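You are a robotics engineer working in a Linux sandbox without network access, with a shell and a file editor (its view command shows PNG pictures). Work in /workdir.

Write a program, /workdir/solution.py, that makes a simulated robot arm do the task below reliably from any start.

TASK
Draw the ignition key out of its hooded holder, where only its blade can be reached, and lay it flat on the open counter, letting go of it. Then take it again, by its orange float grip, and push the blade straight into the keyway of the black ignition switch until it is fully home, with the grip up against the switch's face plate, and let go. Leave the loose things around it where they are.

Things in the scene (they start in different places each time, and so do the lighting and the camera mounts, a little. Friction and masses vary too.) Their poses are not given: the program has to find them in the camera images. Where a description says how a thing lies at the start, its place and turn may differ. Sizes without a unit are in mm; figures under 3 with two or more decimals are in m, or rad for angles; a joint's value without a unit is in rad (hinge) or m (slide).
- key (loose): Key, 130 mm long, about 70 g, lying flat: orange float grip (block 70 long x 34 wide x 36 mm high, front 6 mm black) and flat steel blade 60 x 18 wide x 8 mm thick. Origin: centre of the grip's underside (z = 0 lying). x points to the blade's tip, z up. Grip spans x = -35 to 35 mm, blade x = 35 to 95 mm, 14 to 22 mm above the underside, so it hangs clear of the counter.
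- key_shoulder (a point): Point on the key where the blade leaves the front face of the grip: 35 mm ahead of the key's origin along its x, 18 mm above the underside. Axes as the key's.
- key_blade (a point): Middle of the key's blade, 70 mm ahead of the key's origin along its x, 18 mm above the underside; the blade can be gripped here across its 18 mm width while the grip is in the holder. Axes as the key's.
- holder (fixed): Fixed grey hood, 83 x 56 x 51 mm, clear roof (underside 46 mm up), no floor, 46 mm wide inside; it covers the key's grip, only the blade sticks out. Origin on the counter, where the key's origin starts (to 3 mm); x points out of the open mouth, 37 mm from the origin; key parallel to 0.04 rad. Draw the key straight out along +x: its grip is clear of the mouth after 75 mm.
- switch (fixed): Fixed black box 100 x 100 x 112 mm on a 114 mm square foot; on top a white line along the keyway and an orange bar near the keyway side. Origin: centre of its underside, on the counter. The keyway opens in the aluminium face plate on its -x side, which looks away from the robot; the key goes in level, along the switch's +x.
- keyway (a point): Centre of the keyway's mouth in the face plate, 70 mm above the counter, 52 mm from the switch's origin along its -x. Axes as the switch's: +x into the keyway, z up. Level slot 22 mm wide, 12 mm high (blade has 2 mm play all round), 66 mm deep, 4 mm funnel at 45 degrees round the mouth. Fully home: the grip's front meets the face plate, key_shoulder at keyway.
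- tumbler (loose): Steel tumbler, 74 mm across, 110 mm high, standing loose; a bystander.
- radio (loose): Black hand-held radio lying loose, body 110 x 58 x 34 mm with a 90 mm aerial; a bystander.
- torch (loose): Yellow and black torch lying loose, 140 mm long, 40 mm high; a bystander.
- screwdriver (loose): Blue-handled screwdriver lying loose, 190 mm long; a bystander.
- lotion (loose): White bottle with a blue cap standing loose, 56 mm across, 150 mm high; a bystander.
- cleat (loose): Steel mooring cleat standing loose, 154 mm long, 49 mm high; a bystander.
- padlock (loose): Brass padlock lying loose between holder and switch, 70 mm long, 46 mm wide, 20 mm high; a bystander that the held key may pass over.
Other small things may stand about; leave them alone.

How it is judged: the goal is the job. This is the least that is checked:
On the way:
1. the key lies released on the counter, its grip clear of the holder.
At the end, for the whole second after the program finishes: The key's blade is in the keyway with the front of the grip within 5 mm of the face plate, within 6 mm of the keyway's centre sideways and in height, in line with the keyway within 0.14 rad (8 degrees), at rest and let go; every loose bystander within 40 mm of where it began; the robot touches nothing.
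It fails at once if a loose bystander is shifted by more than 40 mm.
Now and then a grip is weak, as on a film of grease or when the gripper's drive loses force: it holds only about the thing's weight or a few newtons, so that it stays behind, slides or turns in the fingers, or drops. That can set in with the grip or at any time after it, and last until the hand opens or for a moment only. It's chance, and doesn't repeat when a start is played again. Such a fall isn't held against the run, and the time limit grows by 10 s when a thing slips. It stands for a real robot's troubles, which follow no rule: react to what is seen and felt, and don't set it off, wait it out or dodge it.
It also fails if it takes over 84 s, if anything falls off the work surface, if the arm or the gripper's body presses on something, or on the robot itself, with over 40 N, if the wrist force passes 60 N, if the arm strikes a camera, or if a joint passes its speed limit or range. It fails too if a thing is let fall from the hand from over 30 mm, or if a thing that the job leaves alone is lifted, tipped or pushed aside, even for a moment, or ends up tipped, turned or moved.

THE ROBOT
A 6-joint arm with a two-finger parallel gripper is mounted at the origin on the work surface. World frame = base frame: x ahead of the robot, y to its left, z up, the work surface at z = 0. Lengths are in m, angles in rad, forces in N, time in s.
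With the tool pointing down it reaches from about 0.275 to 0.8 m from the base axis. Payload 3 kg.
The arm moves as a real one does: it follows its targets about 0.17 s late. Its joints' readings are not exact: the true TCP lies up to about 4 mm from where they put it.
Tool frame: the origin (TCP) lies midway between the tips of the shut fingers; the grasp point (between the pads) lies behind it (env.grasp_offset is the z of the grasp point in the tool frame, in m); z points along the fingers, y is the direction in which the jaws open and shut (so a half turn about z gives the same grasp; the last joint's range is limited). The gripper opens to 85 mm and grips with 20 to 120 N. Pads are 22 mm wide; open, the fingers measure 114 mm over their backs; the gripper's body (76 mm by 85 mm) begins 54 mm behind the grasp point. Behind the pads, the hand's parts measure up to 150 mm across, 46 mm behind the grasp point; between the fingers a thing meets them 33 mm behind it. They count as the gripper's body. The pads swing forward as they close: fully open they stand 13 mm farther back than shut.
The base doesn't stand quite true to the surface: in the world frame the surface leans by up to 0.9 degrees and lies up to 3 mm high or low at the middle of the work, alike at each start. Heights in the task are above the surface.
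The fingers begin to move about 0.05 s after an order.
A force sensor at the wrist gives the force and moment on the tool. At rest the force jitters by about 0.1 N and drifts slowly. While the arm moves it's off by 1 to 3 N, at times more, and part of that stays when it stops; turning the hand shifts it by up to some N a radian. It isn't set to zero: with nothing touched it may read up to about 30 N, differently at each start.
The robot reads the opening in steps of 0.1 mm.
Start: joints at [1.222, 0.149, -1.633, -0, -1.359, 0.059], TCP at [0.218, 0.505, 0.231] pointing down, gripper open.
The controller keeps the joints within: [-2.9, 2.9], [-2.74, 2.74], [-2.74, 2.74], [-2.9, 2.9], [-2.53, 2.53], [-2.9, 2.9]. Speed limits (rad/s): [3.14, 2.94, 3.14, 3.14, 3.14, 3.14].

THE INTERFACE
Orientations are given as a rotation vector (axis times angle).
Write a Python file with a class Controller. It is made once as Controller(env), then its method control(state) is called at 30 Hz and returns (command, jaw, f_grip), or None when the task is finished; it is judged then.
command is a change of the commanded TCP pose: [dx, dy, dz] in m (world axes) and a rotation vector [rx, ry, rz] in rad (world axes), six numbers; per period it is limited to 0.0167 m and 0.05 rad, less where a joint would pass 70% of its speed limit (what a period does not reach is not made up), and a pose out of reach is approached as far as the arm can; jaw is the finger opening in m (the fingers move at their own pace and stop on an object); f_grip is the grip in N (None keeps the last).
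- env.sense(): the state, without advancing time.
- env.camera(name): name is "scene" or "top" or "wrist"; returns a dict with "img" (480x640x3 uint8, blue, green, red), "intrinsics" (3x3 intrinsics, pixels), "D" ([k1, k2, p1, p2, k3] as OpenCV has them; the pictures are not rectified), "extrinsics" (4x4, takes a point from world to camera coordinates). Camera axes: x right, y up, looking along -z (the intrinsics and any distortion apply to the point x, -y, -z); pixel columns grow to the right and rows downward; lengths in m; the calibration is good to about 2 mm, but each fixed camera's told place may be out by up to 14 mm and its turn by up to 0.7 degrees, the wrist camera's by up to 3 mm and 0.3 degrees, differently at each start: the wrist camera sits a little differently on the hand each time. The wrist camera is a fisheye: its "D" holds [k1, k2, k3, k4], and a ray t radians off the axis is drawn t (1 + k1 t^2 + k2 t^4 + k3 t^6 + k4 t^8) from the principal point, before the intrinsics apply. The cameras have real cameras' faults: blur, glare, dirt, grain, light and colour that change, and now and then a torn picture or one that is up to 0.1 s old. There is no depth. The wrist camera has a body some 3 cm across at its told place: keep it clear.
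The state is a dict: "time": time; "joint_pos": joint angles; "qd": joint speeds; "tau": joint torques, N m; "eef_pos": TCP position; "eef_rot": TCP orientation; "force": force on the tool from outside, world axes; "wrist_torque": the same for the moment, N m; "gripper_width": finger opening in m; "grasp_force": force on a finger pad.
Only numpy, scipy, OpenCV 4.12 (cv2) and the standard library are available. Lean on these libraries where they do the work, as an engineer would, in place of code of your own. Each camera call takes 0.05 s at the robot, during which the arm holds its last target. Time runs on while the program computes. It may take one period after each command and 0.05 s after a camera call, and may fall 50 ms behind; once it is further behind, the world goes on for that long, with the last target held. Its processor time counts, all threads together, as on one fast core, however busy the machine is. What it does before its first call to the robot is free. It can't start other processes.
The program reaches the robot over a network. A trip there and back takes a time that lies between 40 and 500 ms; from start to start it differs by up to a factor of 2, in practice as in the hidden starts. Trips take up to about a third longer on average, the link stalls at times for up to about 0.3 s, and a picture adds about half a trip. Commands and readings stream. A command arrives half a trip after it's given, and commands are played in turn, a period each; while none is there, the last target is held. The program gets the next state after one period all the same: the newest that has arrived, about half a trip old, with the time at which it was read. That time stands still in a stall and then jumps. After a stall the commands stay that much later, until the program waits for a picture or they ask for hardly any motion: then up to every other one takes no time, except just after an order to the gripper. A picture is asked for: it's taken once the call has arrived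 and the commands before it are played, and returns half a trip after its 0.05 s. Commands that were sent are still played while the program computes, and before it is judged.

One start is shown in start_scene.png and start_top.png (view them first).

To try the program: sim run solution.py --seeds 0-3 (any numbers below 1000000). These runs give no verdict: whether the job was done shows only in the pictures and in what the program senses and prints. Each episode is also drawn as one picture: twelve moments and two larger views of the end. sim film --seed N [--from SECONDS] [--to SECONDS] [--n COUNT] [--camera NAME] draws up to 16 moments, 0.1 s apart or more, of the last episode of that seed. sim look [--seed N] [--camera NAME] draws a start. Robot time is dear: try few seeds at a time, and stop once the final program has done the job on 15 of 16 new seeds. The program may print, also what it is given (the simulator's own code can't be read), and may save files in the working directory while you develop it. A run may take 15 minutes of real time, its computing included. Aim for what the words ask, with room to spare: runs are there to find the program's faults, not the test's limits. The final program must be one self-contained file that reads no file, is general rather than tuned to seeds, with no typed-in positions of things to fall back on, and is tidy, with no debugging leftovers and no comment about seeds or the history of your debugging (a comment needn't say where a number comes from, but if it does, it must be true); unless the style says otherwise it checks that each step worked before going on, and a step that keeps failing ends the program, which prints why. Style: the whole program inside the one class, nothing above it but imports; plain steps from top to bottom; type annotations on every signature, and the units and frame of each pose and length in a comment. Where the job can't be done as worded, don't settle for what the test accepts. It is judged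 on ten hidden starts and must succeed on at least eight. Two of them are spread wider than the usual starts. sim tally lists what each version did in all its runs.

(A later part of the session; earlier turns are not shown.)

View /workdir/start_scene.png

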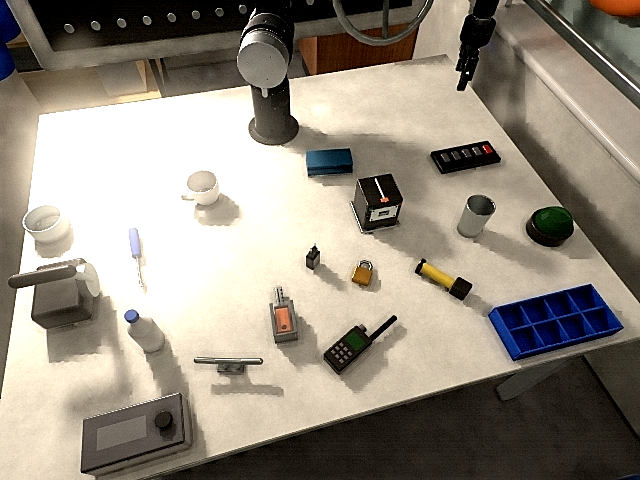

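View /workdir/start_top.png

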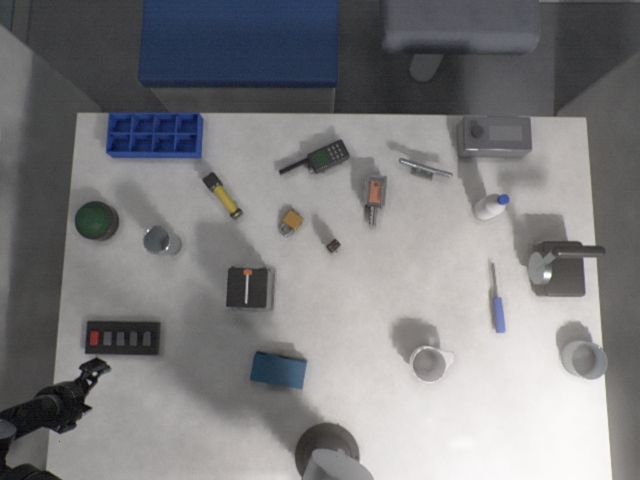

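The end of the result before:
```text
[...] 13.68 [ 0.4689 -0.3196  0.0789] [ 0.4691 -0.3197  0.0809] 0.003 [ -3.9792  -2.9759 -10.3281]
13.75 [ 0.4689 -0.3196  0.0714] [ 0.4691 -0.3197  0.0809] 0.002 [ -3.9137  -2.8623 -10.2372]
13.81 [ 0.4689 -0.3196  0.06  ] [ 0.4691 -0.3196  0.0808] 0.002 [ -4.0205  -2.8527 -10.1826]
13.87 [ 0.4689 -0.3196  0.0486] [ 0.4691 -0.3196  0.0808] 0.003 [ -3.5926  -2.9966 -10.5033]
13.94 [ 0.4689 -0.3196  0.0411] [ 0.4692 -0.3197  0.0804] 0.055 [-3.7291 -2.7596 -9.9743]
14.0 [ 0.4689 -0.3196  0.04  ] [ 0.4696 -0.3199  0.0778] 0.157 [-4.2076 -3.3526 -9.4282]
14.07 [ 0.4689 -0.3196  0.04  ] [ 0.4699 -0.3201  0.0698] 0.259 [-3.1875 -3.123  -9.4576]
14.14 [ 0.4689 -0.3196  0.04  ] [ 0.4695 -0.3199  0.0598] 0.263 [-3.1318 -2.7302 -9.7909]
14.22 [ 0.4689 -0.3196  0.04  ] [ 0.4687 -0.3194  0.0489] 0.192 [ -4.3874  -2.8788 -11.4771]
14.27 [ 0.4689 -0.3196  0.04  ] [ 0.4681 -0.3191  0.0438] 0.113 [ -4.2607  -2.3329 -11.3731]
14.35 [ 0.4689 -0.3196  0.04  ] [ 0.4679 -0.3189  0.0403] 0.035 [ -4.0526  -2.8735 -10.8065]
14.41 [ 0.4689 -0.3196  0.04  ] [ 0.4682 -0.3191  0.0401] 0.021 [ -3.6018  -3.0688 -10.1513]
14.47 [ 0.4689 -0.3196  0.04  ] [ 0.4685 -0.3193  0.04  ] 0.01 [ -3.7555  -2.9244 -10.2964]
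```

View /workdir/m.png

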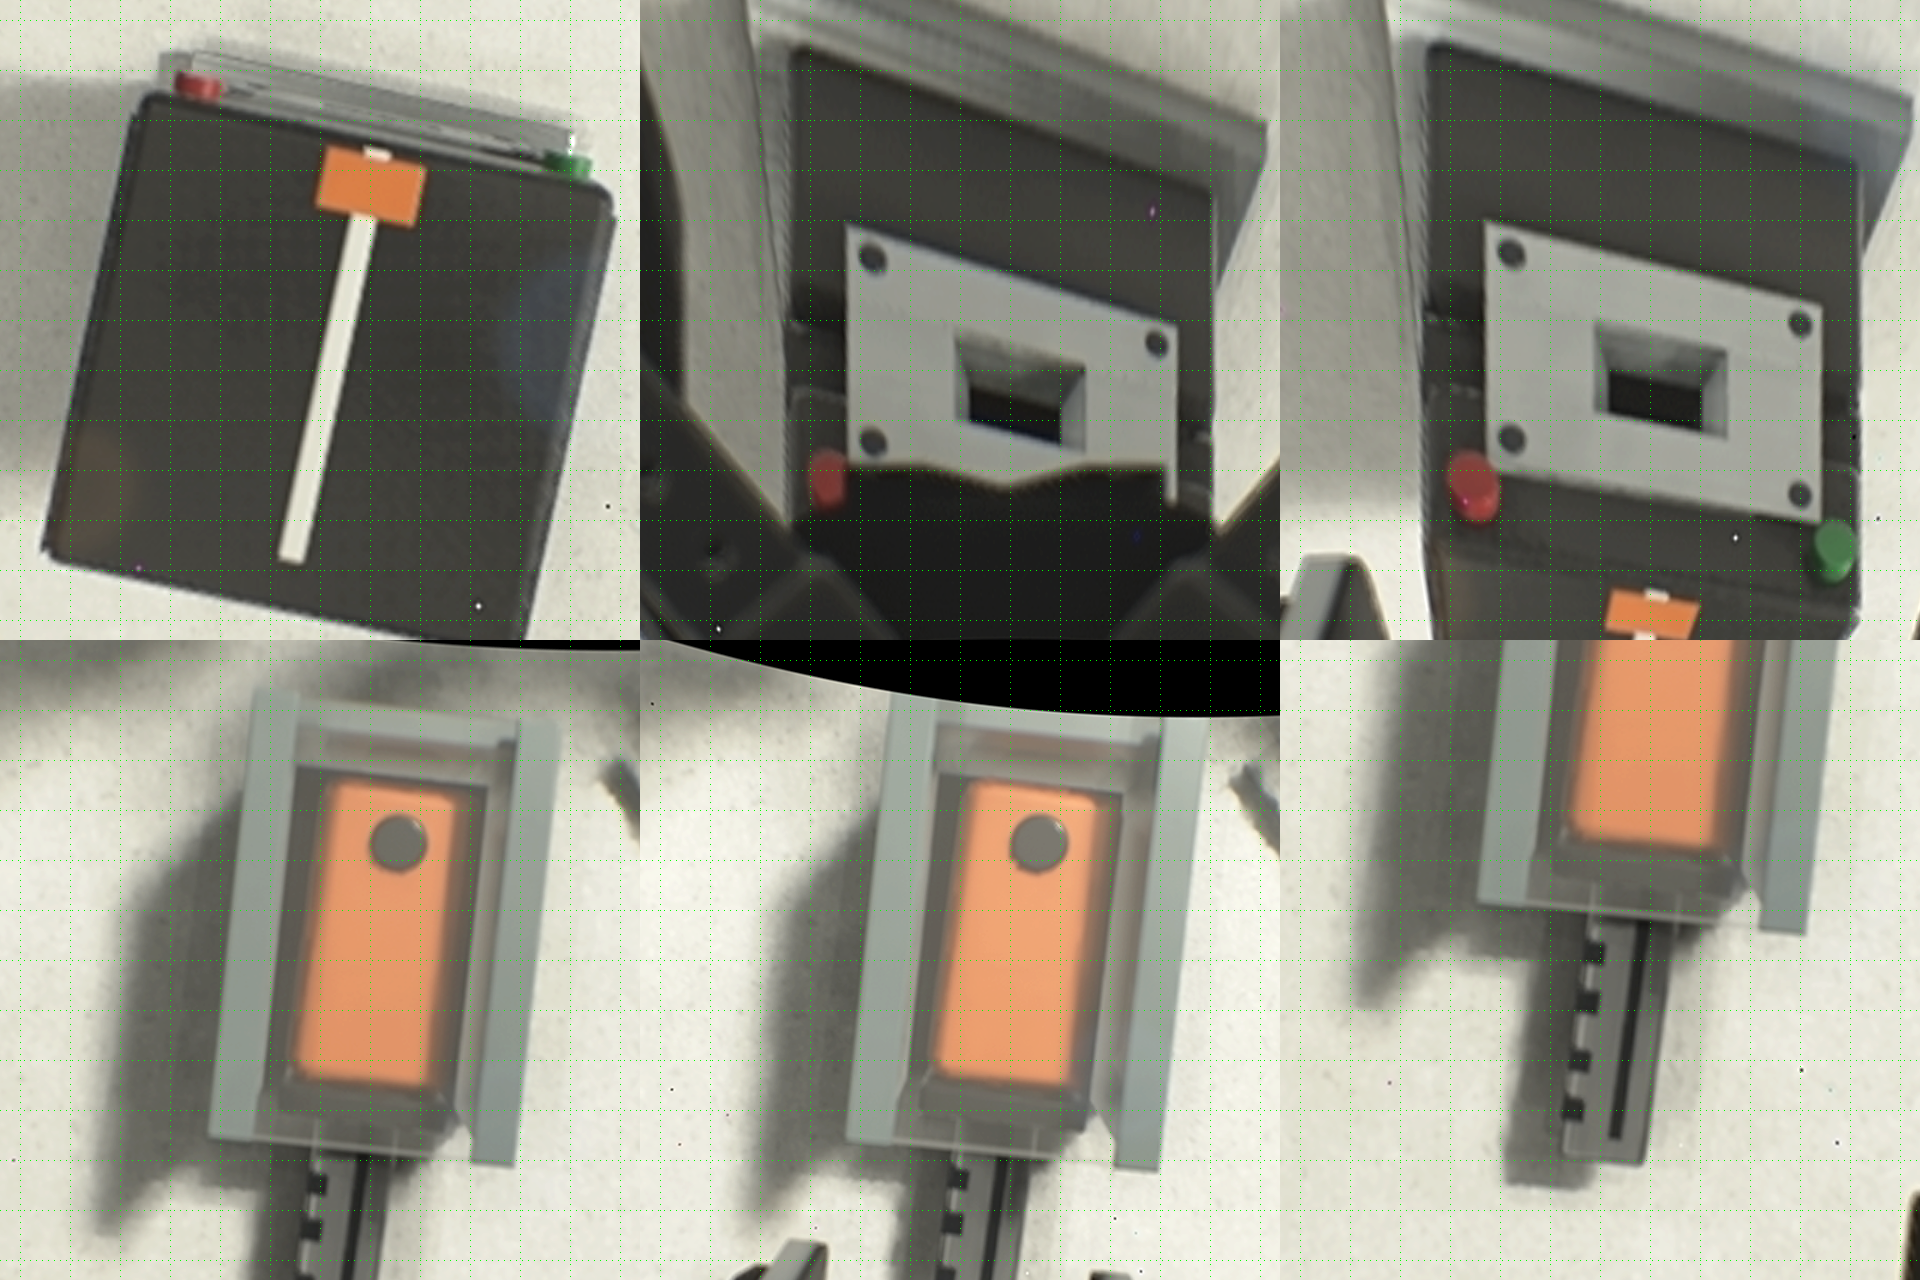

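```bash
cd /workdir; cat > vis.py <<'E'
import cv2
import numpy as np
from scipy import ndimage
from scipy.optimize import least_squares
from scipy.spatial.transform import Rotation
class V:
    @staticmethod
    def frame(x=0.0, y=0.0, z=0.0, yaw=0.0, pitch=0.0, roll=0.0):
        pose = np.eye(4)
        pose[:3, :3] = Rotation.from_euler("ZYX", [yaw, pitch, roll]).as_matrix()
        pose[:3, 3] = x, y, z
        return pose
    @staticmethod
    def coords(pose):
        return np.r_[pose[:3, 3], Rotation.from_matrix(pose[:3, :3]).as_euler("ZYX")]
    def prep(self,shot):
        image = cv2.GaussianBlur(cv2.medianBlur(shot["img"], 3).astype(np.float32), (0, 0), 0.8)
        sample = image[::4, ::4].reshape(-1, 3)
        level = sample.sum(axis=1)
        low, high = np.percentile(level, [55, 90])
        white = np.median(sample[(level >= low) & (level <= high)], axis=0) + 1.0
        blue, green, red = cv2.split(image / white)
        orange = np.minimum(red - green - 0.6 * (green - blue), 4 * (green - blue)) / (red + 0.2)
        return dict(light=(blue+green+red)/3, orange=np.maximum(orange,0), warm=(red-blue)/(red+0.15), K=shot["intrinsics"], D=shot["D"],
                    to_camera=np.diag([1.,-1,-1,1])@shot["extrinsics"], lens=cv2.fisheye if len(shot["D"])==4 else cv2,img=shot['img'])
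    def project(self,view,pose,points):
        m=view["to_camera"]@pose
        p=points@m[:3,:3].T+m[:3,3]
        return view["lens"].projectPoints(p.reshape(-1,1,3),np.zeros(3),np.zeros(3),view["K"],view["D"])[0][:,0]
    def spot(self,view,what,base=0.0):
        step=.002; size=450
        x,y=np.meshgrid(np.arange(-.06,.1101,step),np.arange(-.03,.0301,step)) if what=='key' else np.meshgrid(np.arange(-.06,.0601,step),np.arange(-.06,.0601,step))
        if what=='key':
            top=.036;anchor=-.002;blur=.012
            orange=(abs(x+.003)<.031)&(abs(y)<.015)&(np.hypot(x+.021,y)>.006)
            light=np.where((abs(x)<.035)&(abs(y)<.017),.15+.55*orange,np.where((x>0)&(x<.095)&(abs(y)<.009),.4,.8))
            w=.25
        else:
            top=.112;anchor=-.041;blur=.005
            orange=(abs(x+.041)<.006)&(abs(y)<.010)
            light=np.where((abs(x)<.05)&(abs(y)<.05),np.maximum(.6*orange,(abs(y)<.0026)&(abs(x+.003)<.046)),.6)
            w=.6
        T={c:cv2.GaussianBlur(t.astype(np.float32),(0,0),1) for c,t in (('orange',orange),('light',light))}
        plane=np.array([[step,0,0],[0,step,-.8],[0,0,top+base],[0,0,1]])
        maps=view['lens'].initUndistortRectifyMap(view['K'],view['D'],np.linalg.inv((view['to_camera']@plane)[:3]),np.eye(3),(480,800),cv2.CV_32FC1)
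        flat={c:cv2.remap(view[c],*maps,cv2.INTER_LINEAR) for c in T}
        heat=cv2.GaussianBlur(flat['orange'],(0,0),blur/step)
        rows,cols=np.nonzero((heat==cv2.dilate(heat,np.ones((21,21))))&(heat>.004))
        found=[]
        for i in np.argsort(-heat[rows,cols])[:6]:
            best=(-1,None)
            for yaw in np.arange(0,2*np.pi,np.pi/30):
                turn=self.frame(yaw=yaw)[:2,:2]
                corner=np.array([cols[i],rows[i]])+turn@(np.array([x[0,0]-anchor,y[0,0]])/step-4)
                sc=0
                for c,wt in (('orange',1-w),('light',w)):
                    patch=cv2.warpAffine(flat[c],np.c_[turn,corner],(x.shape[1]+8,x.shape[0]+8),flags=cv2.INTER_LINEAR|cv2.WARP_INVERSE_MAP)
                    sc=sc+wt*cv2.matchTemplate(patch,T[c],cv2.TM_CCOEFF_NORMED)
                _,s,_,at=cv2.minMaxLoc(sc)
                if s>best[0]:
                    o=corner+turn@(at-np.array([x[0,0],y[0,0]])/step)
                    best=(s,self.frame(*(plane@[*o,1])[:2],base,yaw))
            found.append(best)
        return sorted(found,key=lambda f:-f[0])
E
cat > a.py <<'E'
import pickle,numpy as np,cv2,time
from vis import V
np.set_printoptions(precision=3,suppress=True,linewidth=150)
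v=V();o=pickle.load(open('d/p0_0.pk','rb'))
def show(w,what):
    f=v.spot(w,what);return f'{what} '+' '.join(f'{s:.2f}' for s,_ in f[:2])+str(v.coords(f[0][1])[[0,1,3]]) if f else 'none'
for i in range(48):
    t=time.time();w=v.prep({**o['top'],'img':cv2.imread(f'L/t{i}.png')});print(i,show(w,'key'),show(w,'switch'),round(time.time()-t,2))
for k in (1,2,3):
    for r in pickle.load(open(f'd/p1_{k}.pk','rb'))[0]:
        w=v.prep(r);print(k,r['tag'],r['cam'],show(w,'key'),show(w,'switch'))
E
python3 a.py
```

```text
0 key 0.84 0.65[ 0.532 -0.184  2.409] switch 0.88 0.54[0.412 0.325 2.827] 0.36
1 key 0.81 0.65[ 0.534 -0.118  3.037] switch 0.87 0.42[0.539 0.044 3.142] 0.57
2 key 0.80 0.61[ 0.499 -0.363  1.99 ] switch 0.88 0.54[0.454 0.291 2.932] 0.52
3 key 0.80 0.57[ 0.572 -0.306  2.094] switch 0.88 0.53[0.551 0.054 3.142] 0.57
4 key 0.83 0.71[ 0.646 -0.182  2.094] switch 0.84 0.53[0.463 0.13  3.142] 0.57
5 key 0.82 0.51[ 0.646 -0.276  1.78 ] switch 0.91 0.54[0.549 0.135 2.932] 0.56
6 key 0.83 0.55[ 0.549 -0.193  2.409] switch 0.82 0.52[ 0.588  0.051 -2.932] 0.52
7 key 0.84 0.58[ 0.634 -0.222  2.513] switch 0.89 0.54[0.464 0.179 2.932] 0.3
8 key 0.82 0.60[ 0.587 -0.237  2.409] switch 0.90 0.53[0.452 0.199 2.932] 0.47
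9 key 0.83 0.59[ 0.578 -0.22   2.304] switch 0.87 0.51[0.444 0.19  2.932] 0.56
10 key 0.83 0.54[ 0.63  -0.238  1.99 ] switch 0.90 0.44[0.435 0.298 3.037] 0.43
11 key 0.82 0.66[ 0.477 -0.338  2.199] switch 0.89 0.54[0.489 0.212 3.142] 0.38
12 key 0.83 0.70[ 0.651 -0.182  2.199] switch 0.90 0.51[0.597 0.168 3.142] 0.43
13 key 0.83 0.58[ 0.619 -0.268  2.199] switch 0.89 0.51[ 0.54   0.143 -2.932] 0.55
14 key 0.81 0.60[ 0.696 -0.206  3.037] switch 0.91 0.47[0.571 0.171 2.827] 0.43
15 key 0.82 0.60[ 0.709 -0.141  2.304] switch 0.86 0.45[ 0.45   0.293 -2.932] 0.38
16 key 0.83 0.56[ 0.59  -0.368  2.513] switch 0.89 0.48[ 0.481  0.196 -3.037] 0.47
17 key 0.82 0.61[ 0.563 -0.341  2.304] switch 0.87 0.53[0.507 0.15  3.142] 0.42
18 key 0.82 0.57[ 0.51  -0.348  1.571] switch 0.90 0.43[ 0.551  0.076 -3.037] 0.55
19 key 0.82 0.55[ 0.509 -0.292  2.094] switch 0.88 0.55[0.371 0.282 3.142] 0.56
20 key 0.79 0.65[ 0.563 -0.348  1.99 ] switch 0.91 0.46[0.455 0.192 3.037] 0.56
21 key 0.82 0.65[ 0.655 -0.259  2.409] switch 0.89 0.48[ 0.451  0.3   -3.037] 0.47
22 key 0.81 0.57[ 0.61  -0.37   2.618] switch 0.85 0.50[0.488 0.275 2.827] 0.34
23 key 0.78 0.70[ 0.606 -0.327  2.199] switch 0.90 0.40[0.465 0.142 3.037] 0.56
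24 key 0.77 0.59[ 0.544 -0.323  2.199] switch 0.90 0.47[0.397 0.246 3.037] 0.55
25 key 0.83 0.57[ 0.573 -0.372  2.199] switch 0.87 0.53[ 0.456  0.072 -2.932] 0.56
26 key 0.83 0.56[ 0.556 -0.22   2.618] switch 0.90 0.57[0.479 0.138 3.037] 0.56
27 key 0.80 0.59[ 0.554 -0.384  2.094] switch 0.84 0.53[0.576 0.095 2.932] 0.47
28 key 0.80 0.54[ 0.678 -0.11   2.409] switch 0.88 0.56[ 0.472  0.303 -2.932] 0.39
29 key 0.78 0.63[ 0.508 -0.353  1.99 ] switch 0.89 0.49[ 0.435  0.112 -3.037] 0.55
30 key 0.84 0.59[ 0.567 -0.277  2.409] switch 0.90 0.57[ 0.483  0.122 -3.037] 0.43
31 key 0.80 0.65[ 0.565 -0.25   1.99 ] switch 0.90 0.54[ 0.482  0.22  -2.932] 0.47
32 key 0.85 0.64[ 0.618 -0.134  2.513] switch 0.85 0.56[0.479 0.244 3.142] 0.56
33 key 0.82 0.65[ 0.668 -0.215  2.199] switch 0.88 0.43[0.53  0.159 2.827] 0.29
34 key 0.85 0.68[ 0.499 -0.197  2.304] switch 0.87 0.49[ 0.437  0.192 -3.037] 0.56
35 key 0.83 0.57[ 0.524 -0.262  2.409] switch 0.90 0.58[0.558 0.189 2.932] 0.43
36 key 0.84 0.66[ 0.585 -0.189  2.304] switch 0.90 0.54[0.437 0.146 3.037] 0.43
37 key 0.83 0.65[ 0.533 -0.205  2.409] switch 0.86 0.52[ 0.509  0.13  -3.037] 0.55
38 key 0.82 0.61[ 0.524 -0.356  1.99 ] switch 0.84 0.55[0.428 0.224 2.827] 0.56
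39 key 0.69 0.66[ 0.54  -0.117  2.513] switch 0.89 0.58[ 0.457  0.242 -3.037] 0.43
40 key 0.81 0.66[ 0.616 -0.272  1.99 ] switch 0.88 0.53[0.376 0.293 2.932] 0.39
41 key 0.81 0.67[ 0.632 -0.237  2.723] switch 0.91 0.53[ 0.528  0.083 -2.932] 0.53
42 key 0.82 0.62[ 0.594 -0.202  2.199] switch 0.93 0.53[ 0.508  0.229 -2.932] 0.48
43 key 0.82 0.61[ 0.611 -0.281  2.304] switch 0.84 0.55[ 0.358  0.254 -2.932] 0.52
44 key 0.77 0.65[ 0.646 -0.324  2.723] switch 0.89 0.52[0.457 0.138 3.142] 0.48
45 key 0.81 0.60[ 0.599 -0.173  2.618] switch 0.84 0.50[ 0.434  0.239 -2.932] 0.56
46 key 0.80 0.60[ 0.675 -0.308  2.513] switch 0.91 0.53[0.433 0.212 3.142] 0.34
47 key 0.82 0.67[ 0.546 -0.15   2.304] switch 0.92 0.54[ 0.384  0.229 -2.932] 0.57
1 start top key 0.79 0.57[ 0.56  -0.292  2.199] switch 0.88 0.53[0.527 0.076 3.142]
1 start scene key 0.77 0.62[ 0.564 -0.284  2.094] switch 0.74 0.52[0.535 0.08  3.142]
1 s1 wrist key 0.53 0.44[0.565 0.084 1.466] switch 0.94 0.40[0.529 0.086 3.142]
1 s2 wrist key 0.53 0.39[0.539 0.084 1.466] switch 0.70 0.38[0.529 0.086 3.142]
1 s3 wrist key 0.41 0.35[0.458 0.282 2.513] switch 0.31 0.30[ 0.502 -0.059 -2.827]
1 s4 wrist key 0.61 0.58[0.265 0.03  1.885] switch 0.75 0.51[0.529 0.086 3.142]
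1 k1 wrist key 0.87 0.44[ 0.563 -0.282  2.199] switch 0.39 0.39[ 0.593 -0.264  0.524]
1 k2 wrist key 0.87 0.26[ 0.561 -0.282  2.199] switch 0.39 0.31[ 0.506 -0.409 -1.571]
1 k3 wrist key 0.78[ 0.561 -0.281  2.304] switch 0.33[ 0.587 -0.318 -0.838]
2 start top key 0.81 0.66[ 0.52  -0.094  2.932] switch 0.88 0.42[0.525 0.068 3.142]
2 start scene key 0.78 0.69[ 0.548 -0.115 -0.209] switch 0.76 0.64[0.547 0.046 3.142]
2 s1 wrist key 0.75 0.64[ 0.532 -0.11   3.037] switch 0.89 0.43[0.537 0.054 3.142]
2 s2 wrist key 0.70 0.59[ 0.54  -0.111  0.105] switch 0.71 0.37[0.537 0.054 3.142]
2 s3 wrist key 0.62 0.38[ 0.667  0.102 -0.942] switch 0.46 0.38[ 0.604  0.051 -1.466]
2 s4 wrist key 0.63 0.60[ 0.54  -0.112  0.209] switch 0.56 0.36[0.615 0.068 0.314]
2 k1 wrist key 0.82 0.62[ 0.532 -0.11   3.037] switch 0.74 0.34[ 0.537  0.052 -3.037]
2 k2 wrist key 0.77[ 0.53  -0.11   3.037] switch 0.33[ 0.542 -0.069  1.047]
2 k3 wrist key 0.72[ 0.536 -0.11  -0.105] switch 0.42[ 0.539 -0.066  1.152]
3 start top key 0.79 0.62[ 0.512 -0.375  1.99 ] switch 0.89 0.49[0.448 0.299 2.932]
3 start scene key 0.75 0.57[ 0.502 -0.366  1.99 ] switch 0.76 0.53[0.438 0.3   2.932]
3 s1 wrist key 0.53 0.50[0.467 0.282 1.361] switch 0.91 0.39[0.436 0.297 2.932]
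3 s2 wrist key 0.53 0.52[0.334 0.603 2.304] switch 0.69 0.40[0.438 0.296 2.932]
3 s3 wrist key 0.46 0.44[ 0.365  0.078 -2.199] switch 0.36 0.35[ 0.418  0.144 -3.037]
3 s4 wrist key 0.57 0.55[ 0.375  0.294 -1.676] switch 0.76 0.38[0.438 0.297 2.932]
3 k1 wrist key 0.88 0.38[ 0.502 -0.376  2.094] switch 0.39 0.39[ 0.654 -0.054  0.419]
3 k2 wrist key 0.87[ 0.502 -0.377  2.094] switch 0.36 0.32[ 0.377 -0.318  3.142]
3 k3 wrist key 0.81[ 0.501 -0.376  2.094] switch 0.35[ 0.539 -0.402 -0.628]
```

```bash
cd /workdir; cat >> vis.py <<'E'
    def rim(self,channel,sign,centre,along,across,half,count):
        # two parallel edges
        t=np.linspace(-1,1,count)[:,None]*along+centre
        a=np.array(across,float)
        return [(channel,t+s*half*a,np.tile(s*a,(count,1)),sign) for s in (1,-1)]
    def fit(self,views,model,pose,sigma,ranges=(9,5,3),dbg=False):
        P=np.vstack([m[1] for m in model]);N=np.vstack([m[2] for m in model]);ch=np.concatenate([[m[0]]*len(m[1]) for m in model]);sg=np.concatenate([[m[3]]*len(m[1]) for m in model]);gid=np.concatenate([[i]*len(m[1]) for i,m in enumerate(model)])
        sigma=np.array(sigma);x=np.zeros(6)
        for reach in ranges:
            T=pose@self.frame(*(x*sigma));obs=[]
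            for view in views:
                uv=self.project(view,T,P);tan=np.cross(N,view['nrm'] if 0 else self.FN(model))
                t=self.project(view,T,P+tan*.001)-uv;n=t[:,::-1]*[1,-1];n/=np.linalg.norm(n,axis=1)[:,None]
                out=np.sum((self.project(view,T,P+N*.001)-uv)*n,1);n*=np.sign(out)[:,None]
                s=np.arange(-reach,reach+.01,.25);g=(uv[:,None]+s[None,:,None]*n[:,None]).astype(np.float32)
                prof=np.zeros(g.shape[:2])
                for c in set(ch):
                    prof[ch==c]=sum(k*cv2.remap(view[c],(g+k*.75*n[:,None]).astype(np.float32)[ch==c],None,cv2.INTER_CUBIC) for k in (1,-1))
                prof=ndimage.gaussian_filter1d(-prof*sg[:,None],2,axis=1)
                i=prof.argmax(1);pk=prof.max(1)
                eye=np.linalg.inv(view['to_camera']@T)[:3,3];d=eye-P
                vis=(np.sum(d*self.FN(model),1)>.3*np.linalg.norm(d,axis=1))&(uv[:,1]>5)&((uv[:,1]<295)|((uv[:,1]<405)&(abs(uv[:,0]-320)<105)))
                ok=vis&(i>0)&(i<len(s)-1)&(pk>.025)
                obs.append((view,ok,uv+s[i,None]*n,n,abs(out),vis))
            def res(x):
                T=pose@self.frame(*(x*sigma))
                return np.concatenate([np.sum((self.project(v,T,P[ok])-q[ok])*n[ok],1) for v,ok,q,n,_,_ in obs if ok.any()]+[x])
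            x=least_squares(res,x,loss='soft_l1',f_scale=.5,max_nfev=8).x
        T=pose@self.frame(*(x*sigma))
        if dbg:
            for v,ok,q,n,out,vis in obs:
                r=np.sum((q-self.project(v,T,P))*n,1)/out
                print('   ',' '.join(f'{np.median(r[ok&(gid==i)]):5.2f}' if (ok&(gid==i)).sum()>1 else '  -  ' for i in range(len(model))),ok.sum(),vis.sum())
        return T
    def FN(self,model): return np.vstack([np.tile(m[4],(len(m[1]),1)) for m in model])
E
cat > a.py <<'E'
import pickle,numpy as np,cv2,time
from vis import V
np.set_printoptions(precision=4,suppress=True,linewidth=150)
v=V();X,Y,Z=np.eye(3)
def F(l,n):return [m+(n,) for m in l]
sw=F(v.rim('light',1,np.array([.004,0,.112]),X*.032,Y,.0026,14)+v.rim('warm',1,np.array([-.041,0,.112]),X*.004,Y,.010,5)+v.rim('warm',1,np.array([-.041,0,.112]),Y*.008,X,.006,6)+v.rim('light',1,np.array([-.003,0,.112]),Y*.001,X,.042,3)[:1],Z)+F(v.rim('light',1,np.array([-.052,0,.07]),Z*.018,Y,.037,10)+v.rim('light',1,np.array([-.052,0,.07]),Y*.03,Z,.023,12)+v.rim('light',-1,np.array([-.052,0,.07]),Y*.008,Z,.010,6)[:1],-X)
a=np.arange(16)*np.pi/8;n=np.c_[np.cos(a),np.sin(a),0*a]
key=F(v.rim('warm',1,np.array([-.003,0,.034]),X*.026,Y,.0155,14)+v.rim('warm',1,np.array([-.003,0,.034]),Y*.010,X,.031,8)+[('warm',(n*.006+[-.021,0,.0365])[np.arange(i-2,i+2)],n[np.arange(i-2,i+2)],-1) for i in (0,4,8,12)]+v.rim('light',-1,np.array([.07,0,.022]),X*.02,Y,.009,8)+v.rim('light',-1,np.array([.07,0,.022]),Y*.006,X,.025,5)[:1],Z)
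for k in (1,2,3):
    W={r['tag']:v.prep(r) for r in pickle.load(open(f'd/p1_{k}.pk','rb'))[0]}
    p=v.spot(W['s1'],'switch')[0][1];sg=[.005,.005,.005,.05,.003,.003]
    p=v.fit([W['s1']],sw,p,[.005,.005,.001,.05,.003,.003])
    for tags in (['s1'],['s1','s3'],['s2','s3'],['s1','s2','s3','s4']):
        t=time.time();T=v.fit([W[t] for t in tags],sw,p,sg,dbg=len(tags)>3);print(k,tags,v.coords(T),round(time.time()-t,2))
    p=v.spot(W['k1'],'key')[0][1]
    for tags in (['k1'],['k2'],['k1','k2'],['k1','k2','k3']):
        T=v.fit([W[t] for t in tags],key,p,sg,dbg=len(tags)>2);print(k,tags,v.coords(T))
E
python3 a.py
```

```text
1 ['s1'] [ 0.528   0.0866 -0.0069 -3.1247  0.0003 -0.    ] 0.01
1 ['s1', 's3'] [ 0.532   0.086  -0.0007  3.1391  0.018   0.0007] 0.02
1 ['s2', 's3'] [ 0.533   0.0859 -0.0018 -3.1374  0.0369 -0.0007] 0.02
    -0.32  0.44  0.88   -    0.08 -0.33 -0.38   -     -     -     -     -   40 53
     0.16 -0.01   -    1.22  0.28  0.71   -   -0.12  0.33  0.76   -   -0.26 70 83
      -     -     -     -     -     -     -    0.41 -0.16   -   -0.65 -0.35 36 36
     0.29 -0.13   -    1.00 -0.12  0.80   -    0.02  0.41  0.86  0.62 -1.21 89 103
1 ['s1', 's2', 's3', 's4'] [ 0.5347  0.0859 -0.0024 -3.1348  0.056   0.0007] 0.03
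1 ['k1'] [ 0.5622 -0.2822  0.0027  2.2542  0.0005 -0.0001]
1 ['k2'] [ 0.5624 -0.282  -0.0016  2.1932 -0.0004 -0.0001]
1 ['k1', 'k2'] [ 0.5624 -0.2817 -0.0002  2.1904 -0.0001 -0.0002]
     0.54  0.53  0.56 -0.25 -1.01 -1.41 -0.92 -0.48 -0.80   -   -0.24 60 81
    -0.34 -0.54  0.01 -0.37 -1.09 -0.65 -0.01 -0.57  0.01   -   -0.46 55 81
    -0.38 -0.14 -0.22  0.04 -0.92 -0.18  0.53 -0.60  0.23   -    0.21 49 81
1 ['k1', 'k2', 'k3'] [ 0.5616 -0.2805  0.0011  2.1913 -0.0609 -0.0002]
2 ['s1'] [ 0.5353  0.0536 -0.0077 -3.1148  0.0005  0.    ] 0.01
2 ['s1', 's3'] [ 0.5423  0.0536 -0.0022 -3.1278  0.0621  0.0012] 0.02
2 ['s2', 's3'] [ 0.5405  0.0532 -0.0022 -3.119   0.0403  0.0007] 0.02
    -0.45  0.59  0.51   -    0.59  0.11 -0.55   -     -     -     -     -   42 53
    -0.03 -0.10  0.82  1.03  0.24  0.66  0.45   -     -    0.56   -     -   61 65
      -     -     -     -     -     -     -    0.26 -0.36  0.61 -0.09 -1.02 43 50
     0.12 -0.39  0.45  0.65  1.50  0.02   -   -0.21  0.29  0.26  0.56 -1.21 95 103
2 ['s1', 's2', 's3', 's4'] [ 0.5418  0.0535 -0.0017 -3.1176  0.0516 -0.0002] 0.03
2 ['k1'] [ 0.5326 -0.1093  0.0101  3.0475  0.0005 -0.0001]
2 ['k2'] [ 0.5319 -0.1098  0.0042  3.048  -0.0003  0.0001]
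2 ['k1', 'k2'] [ 0.537  -0.1098  0.0114  3.0561  0.1418 -0.0001]
     0.18  1.06  0.20  0.55   -     -   -0.52 -0.42 -0.14  0.27  0.44 71 81
     0.30  0.32 -0.00   -   -0.68 -0.81 -1.07 -0.84 -0.11 -0.34 -0.64 62 81
     0.01 -0.37  0.16   -   -0.08 -0.43   -     -   -0.21 -0.48   -   53 65
2 ['k1', 'k2', 'k3'] [ 0.5323 -0.1097  0.0071  3.0457  0.0012 -0.0005]
3 ['s1'] [ 0.434   0.2969 -0.0107  2.9324  0.0004 -0.    ] 0.01
3 ['s1', 's3'] [ 0.4363  0.2965  0.0017  2.9323  0.0011 -0.0002] 0.02
3 ['s2', 's3'] [ 0.4375  0.2965  0.0018  2.9275 -0.0003  0.0002] 0.02
    -0.13  0.12  1.26  1.10  1.29  0.03 -0.66   -     -     -     -     -   47 53
    -0.03  0.02  1.03  0.88  0.32  0.52   -   -0.57 -0.15  0.73 -1.10 -0.41 89 94
      -     -     -     -     -     -     -   -0.20 -0.04   -    1.77   -   23 23
     0.26 -0.27  1.38  0.80  2.00 -0.17  0.59  0.03  0.02  0.34  1.53 -1.38 97 103
3 ['s1', 's2', 's3', 's4'] [ 0.44    0.2958 -0.0026  2.9347  0.0346 -0.0025] 0.03
3 ['k1'] [ 0.5023 -0.3767 -0.0031  2.173   0.0001 -0.    ]
3 ['k2'] [ 0.5028 -0.3767 -0.0031  2.1101 -0.     -0.0002]
3 ['k1', 'k2'] [ 0.5031 -0.3764 -0.0028  2.114   0.0002 -0.0004]
    -0.43  0.33  0.61 -0.12 -1.59 -1.30 -0.72 -1.27 -0.32  1.17   -   62 81
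    -0.39 -0.10  0.25  0.27   -   -0.48 -0.05 -0.88 -0.10   -     -   51 81
     0.30 -0.11  0.01 -0.06   -   -0.06  0.30 -0.73  0.03   -     -   47 81
3 ['k1', 'k2', 'k3'] [ 0.5028 -0.3767 -0.0026  2.1072  0.0005 -0.0007]
```

```bash
cd /workdir; python3 - <<'E'
s=open('vis.py').read()
s=s.replace("x=least_squares(res,x,loss='soft_l1',f_scale=.5,max_nfev=8).x","""for _ in range(3):
                w=1/np.sqrt(1+(res(x)/(reach/4))**2)/1.5;w[-6:]=1
                x=least_squares(lambda x:w*res(x),x,max_nfev=3).x""").replace("(9,5,3)","(9,6,4,4)")
open('vis.py','w').write(s)
s=open('a.py').read()
s=s.replace("X*.004,Y,.010,5","X*.004,Y,.011,5").replace("Y*.008,X,.006,6","Y*.008,X,.0065,6").replace("Z,.023,12","Z,.024,12").replace("Z,.010,6","Z,.009,6").replace(".003,.003]",".002,.002]").replace("n*.006+","n*.0055+")
s+='''
    if k==2:
        o=[]
        for tag,m,T in (('s2',sw,v.fit([W['s2'],W['s3']],sw,v.spot(W['s1'],'switch')[0][1],sg)),('s3',sw,None),('k2',key,T)):
            if T is not None:TT=T
            uv=v.project(W[tag],TT,np.vstack([q[1] for q in m]));c=(uv.max(0)+uv.min(0))/2-[80,130];c=c.astype(int).clip(0,220+np.array([200,0]))
            im=cv2.convertScaleAbs(cv2.resize(W[tag]['img'][c[1]:c[1]+260,c[0]:c[0]+160],None,fx=4,fy=4,interpolation=cv2.INTER_CUBIC),alpha=1.8)
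            for q in (uv-c+.5)*4-.5:cv2.circle(im,tuple(np.round(q).astype(int)),1,(0,255,0),-1)
            o.append(im)
        cv2.imwrite('m.png',np.hstack(o))
'''
open('a.py','w').write(s)
E
python3 a.py
```

View /workdir/m.png

```text
1 ['s1'] [ 0.5293  0.0863 -0.0023 -3.1302  0.0002 -0.    ] 0.02
1 ['s1', 's3'] [ 0.5298  0.0861 -0.001  -3.1366  0.0006  0.0006] 0.03
1 ['s2', 's3'] [ 0.5307  0.0856  0.0013 -3.1328  0.0008  0.0003] 0.03
    -0.42  0.43 -0.15  0.69  0.90 -0.28 -0.85   -     -     -     -     -   48 53
     0.14 -0.01  0.24  0.12  0.85 -1.08   -     -     -    1.63   -     -   49 55
      -     -     -     -     -     -     -    0.59  0.23   -    1.20  0.48 36 36
     0.29 -0.30  0.36 -0.01  1.58 -0.29 -2.55  0.17  0.70  0.72  1.97 -0.34 101 103
1 ['s1', 's2', 's3', 's4'] [ 0.5299  0.0858 -0.0002 -3.1325  0.0023 -0.    ] 0.06
1 ['k1'] [ 0.5627 -0.2819  0.0021  2.2006  0.     -0.    ]
1 ['k2'] [ 0.5624 -0.2824 -0.0006  2.1928 -0.0001 -0.    ]
1 ['k1', 'k2'] [ 0.5627 -0.2819  0.0003  2.1927 -0.0002 -0.    ]
     1.38  0.51  0.96 -0.23 -0.71 -0.76 -0.14 -0.00 -0.79 -1.69  0.82 68 81
    -0.47 -0.75  0.39 -0.56 -0.76 -0.11  0.66 -0.17 -0.29   -     -   59 81
    -0.42  0.08 -0.02 -0.16 -0.68  0.35  1.16 -0.35  0.07   -     -   55 81
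1 ['k1', 'k2', 'k3'] [ 0.5628 -0.282  -0.0001  2.1941 -0.0003 -0.0001]
2 ['s1'] [ 0.537   0.0539 -0.0019 -3.1175  0.0001  0.    ] 0.03
2 ['s1', 's3'] [ 0.5376  0.0537 -0.0001 -3.1251  0.0009  0.001 ] 0.04
2 ['s2', 's3'] [ 0.538   0.0534  0.0006 -3.1211  0.0011  0.0006] 0.04
    -0.44  0.43 -0.29  0.67  1.74 -0.58 -0.42   -     -     -     -     -   49 53
    -0.01 -0.13 -0.14 -0.25  1.16 -1.45 -1.22   -     -     -     -     -   47 53
      -     -     -     -     -     -     -    0.53 -0.33  0.82  1.17  0.32 42 50
     0.12 -0.45 -0.51 -0.72  1.57 -0.56 -2.90  0.06  0.27  0.35  1.37  0.03 102 103
2 ['s1', 's2', 's3', 's4'] [ 0.5379  0.0535  0.0005 -3.1181  0.0023  0.0006] 0.07
2 ['k1'] [ 0.5326 -0.1093  0.0095  3.0484  0.     -0.    ]
2 ['k2'] [ 0.5323 -0.1098  0.0064  3.047   0.0002 -0.    ]
2 ['k1', 'k2'] [ 0.5324 -0.1096  0.0083  3.0465  0.0001 -0.    ]
     0.17  1.16  0.17  0.66 -1.58 -1.49  0.07  0.24 -0.17  0.35  0.58 77 81
     0.22  0.48  0.01   -   -0.37 -0.38 -0.32 -0.34 -0.11 -0.27 -0.43 67 81
    -0.01 -0.26  0.09   -    0.21  0.00   -   -0.50 -0.14 -0.46   -   58 65
2 ['k1', 'k2', 'k3'] [ 0.5322 -0.1098  0.0063  3.0448  0.0001 -0.0001]
3 ['s1'] [0.4356 0.2967 0.0013 2.9303 0.     0.    ] 0.02
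3 ['s1', 's3'] [ 0.4356  0.2966 -0.006   2.9329  0.0003 -0.0001] 0.03
3 ['s2', 's3'] [ 0.4366  0.2964 -0.0021  2.9325  0.0008 -0.0003] 0.03
    -0.02  0.02  0.14  0.14  1.44 -1.15 -0.96   -     -     -     -     -   47 53
    -0.03  0.02  0.13  0.00  0.54 -0.78   -   -0.21  0.22  0.48   -    0.09 69 76
      -     -     -     -     -     -     -    0.29  0.13   -    2.29   -   23 23
     0.06 -0.13  0.41 -0.26  2.44 -0.04 -3.36  0.30  0.28  0.30  1.64 -0.16 103 103
3 ['s1', 's2', 's3', 's4'] [ 0.437   0.2964 -0.0018  2.9314  0.0017 -0.0007] 0.06
3 ['k1'] [ 0.502  -0.377  -0.0025  2.1665  0.0001 -0.    ]
3 ['k2'] [ 0.5028 -0.3771 -0.0024  2.1076 -0.     -0.    ]
3 ['k1', 'k2'] [ 0.5029 -0.3768 -0.002   2.1072  0.     -0.0001]
    -1.18  0.24  0.68 -0.37 -0.67 -1.01 -0.53 -0.53 -0.19  0.68   -   67 81
    -0.90 -0.01  0.40 -0.12 -0.61 -0.43  0.05 -0.23 -0.17   -     -   56 81
     0.53  0.04  0.10 -0.56 -0.40 -0.11  0.32 -0.31 -0.01  1.00   -   64 81
3 ['k1', 'k2', 'k3'] [ 0.5028 -0.377  -0.0017  2.1025  0.0001 -0.0001]
```

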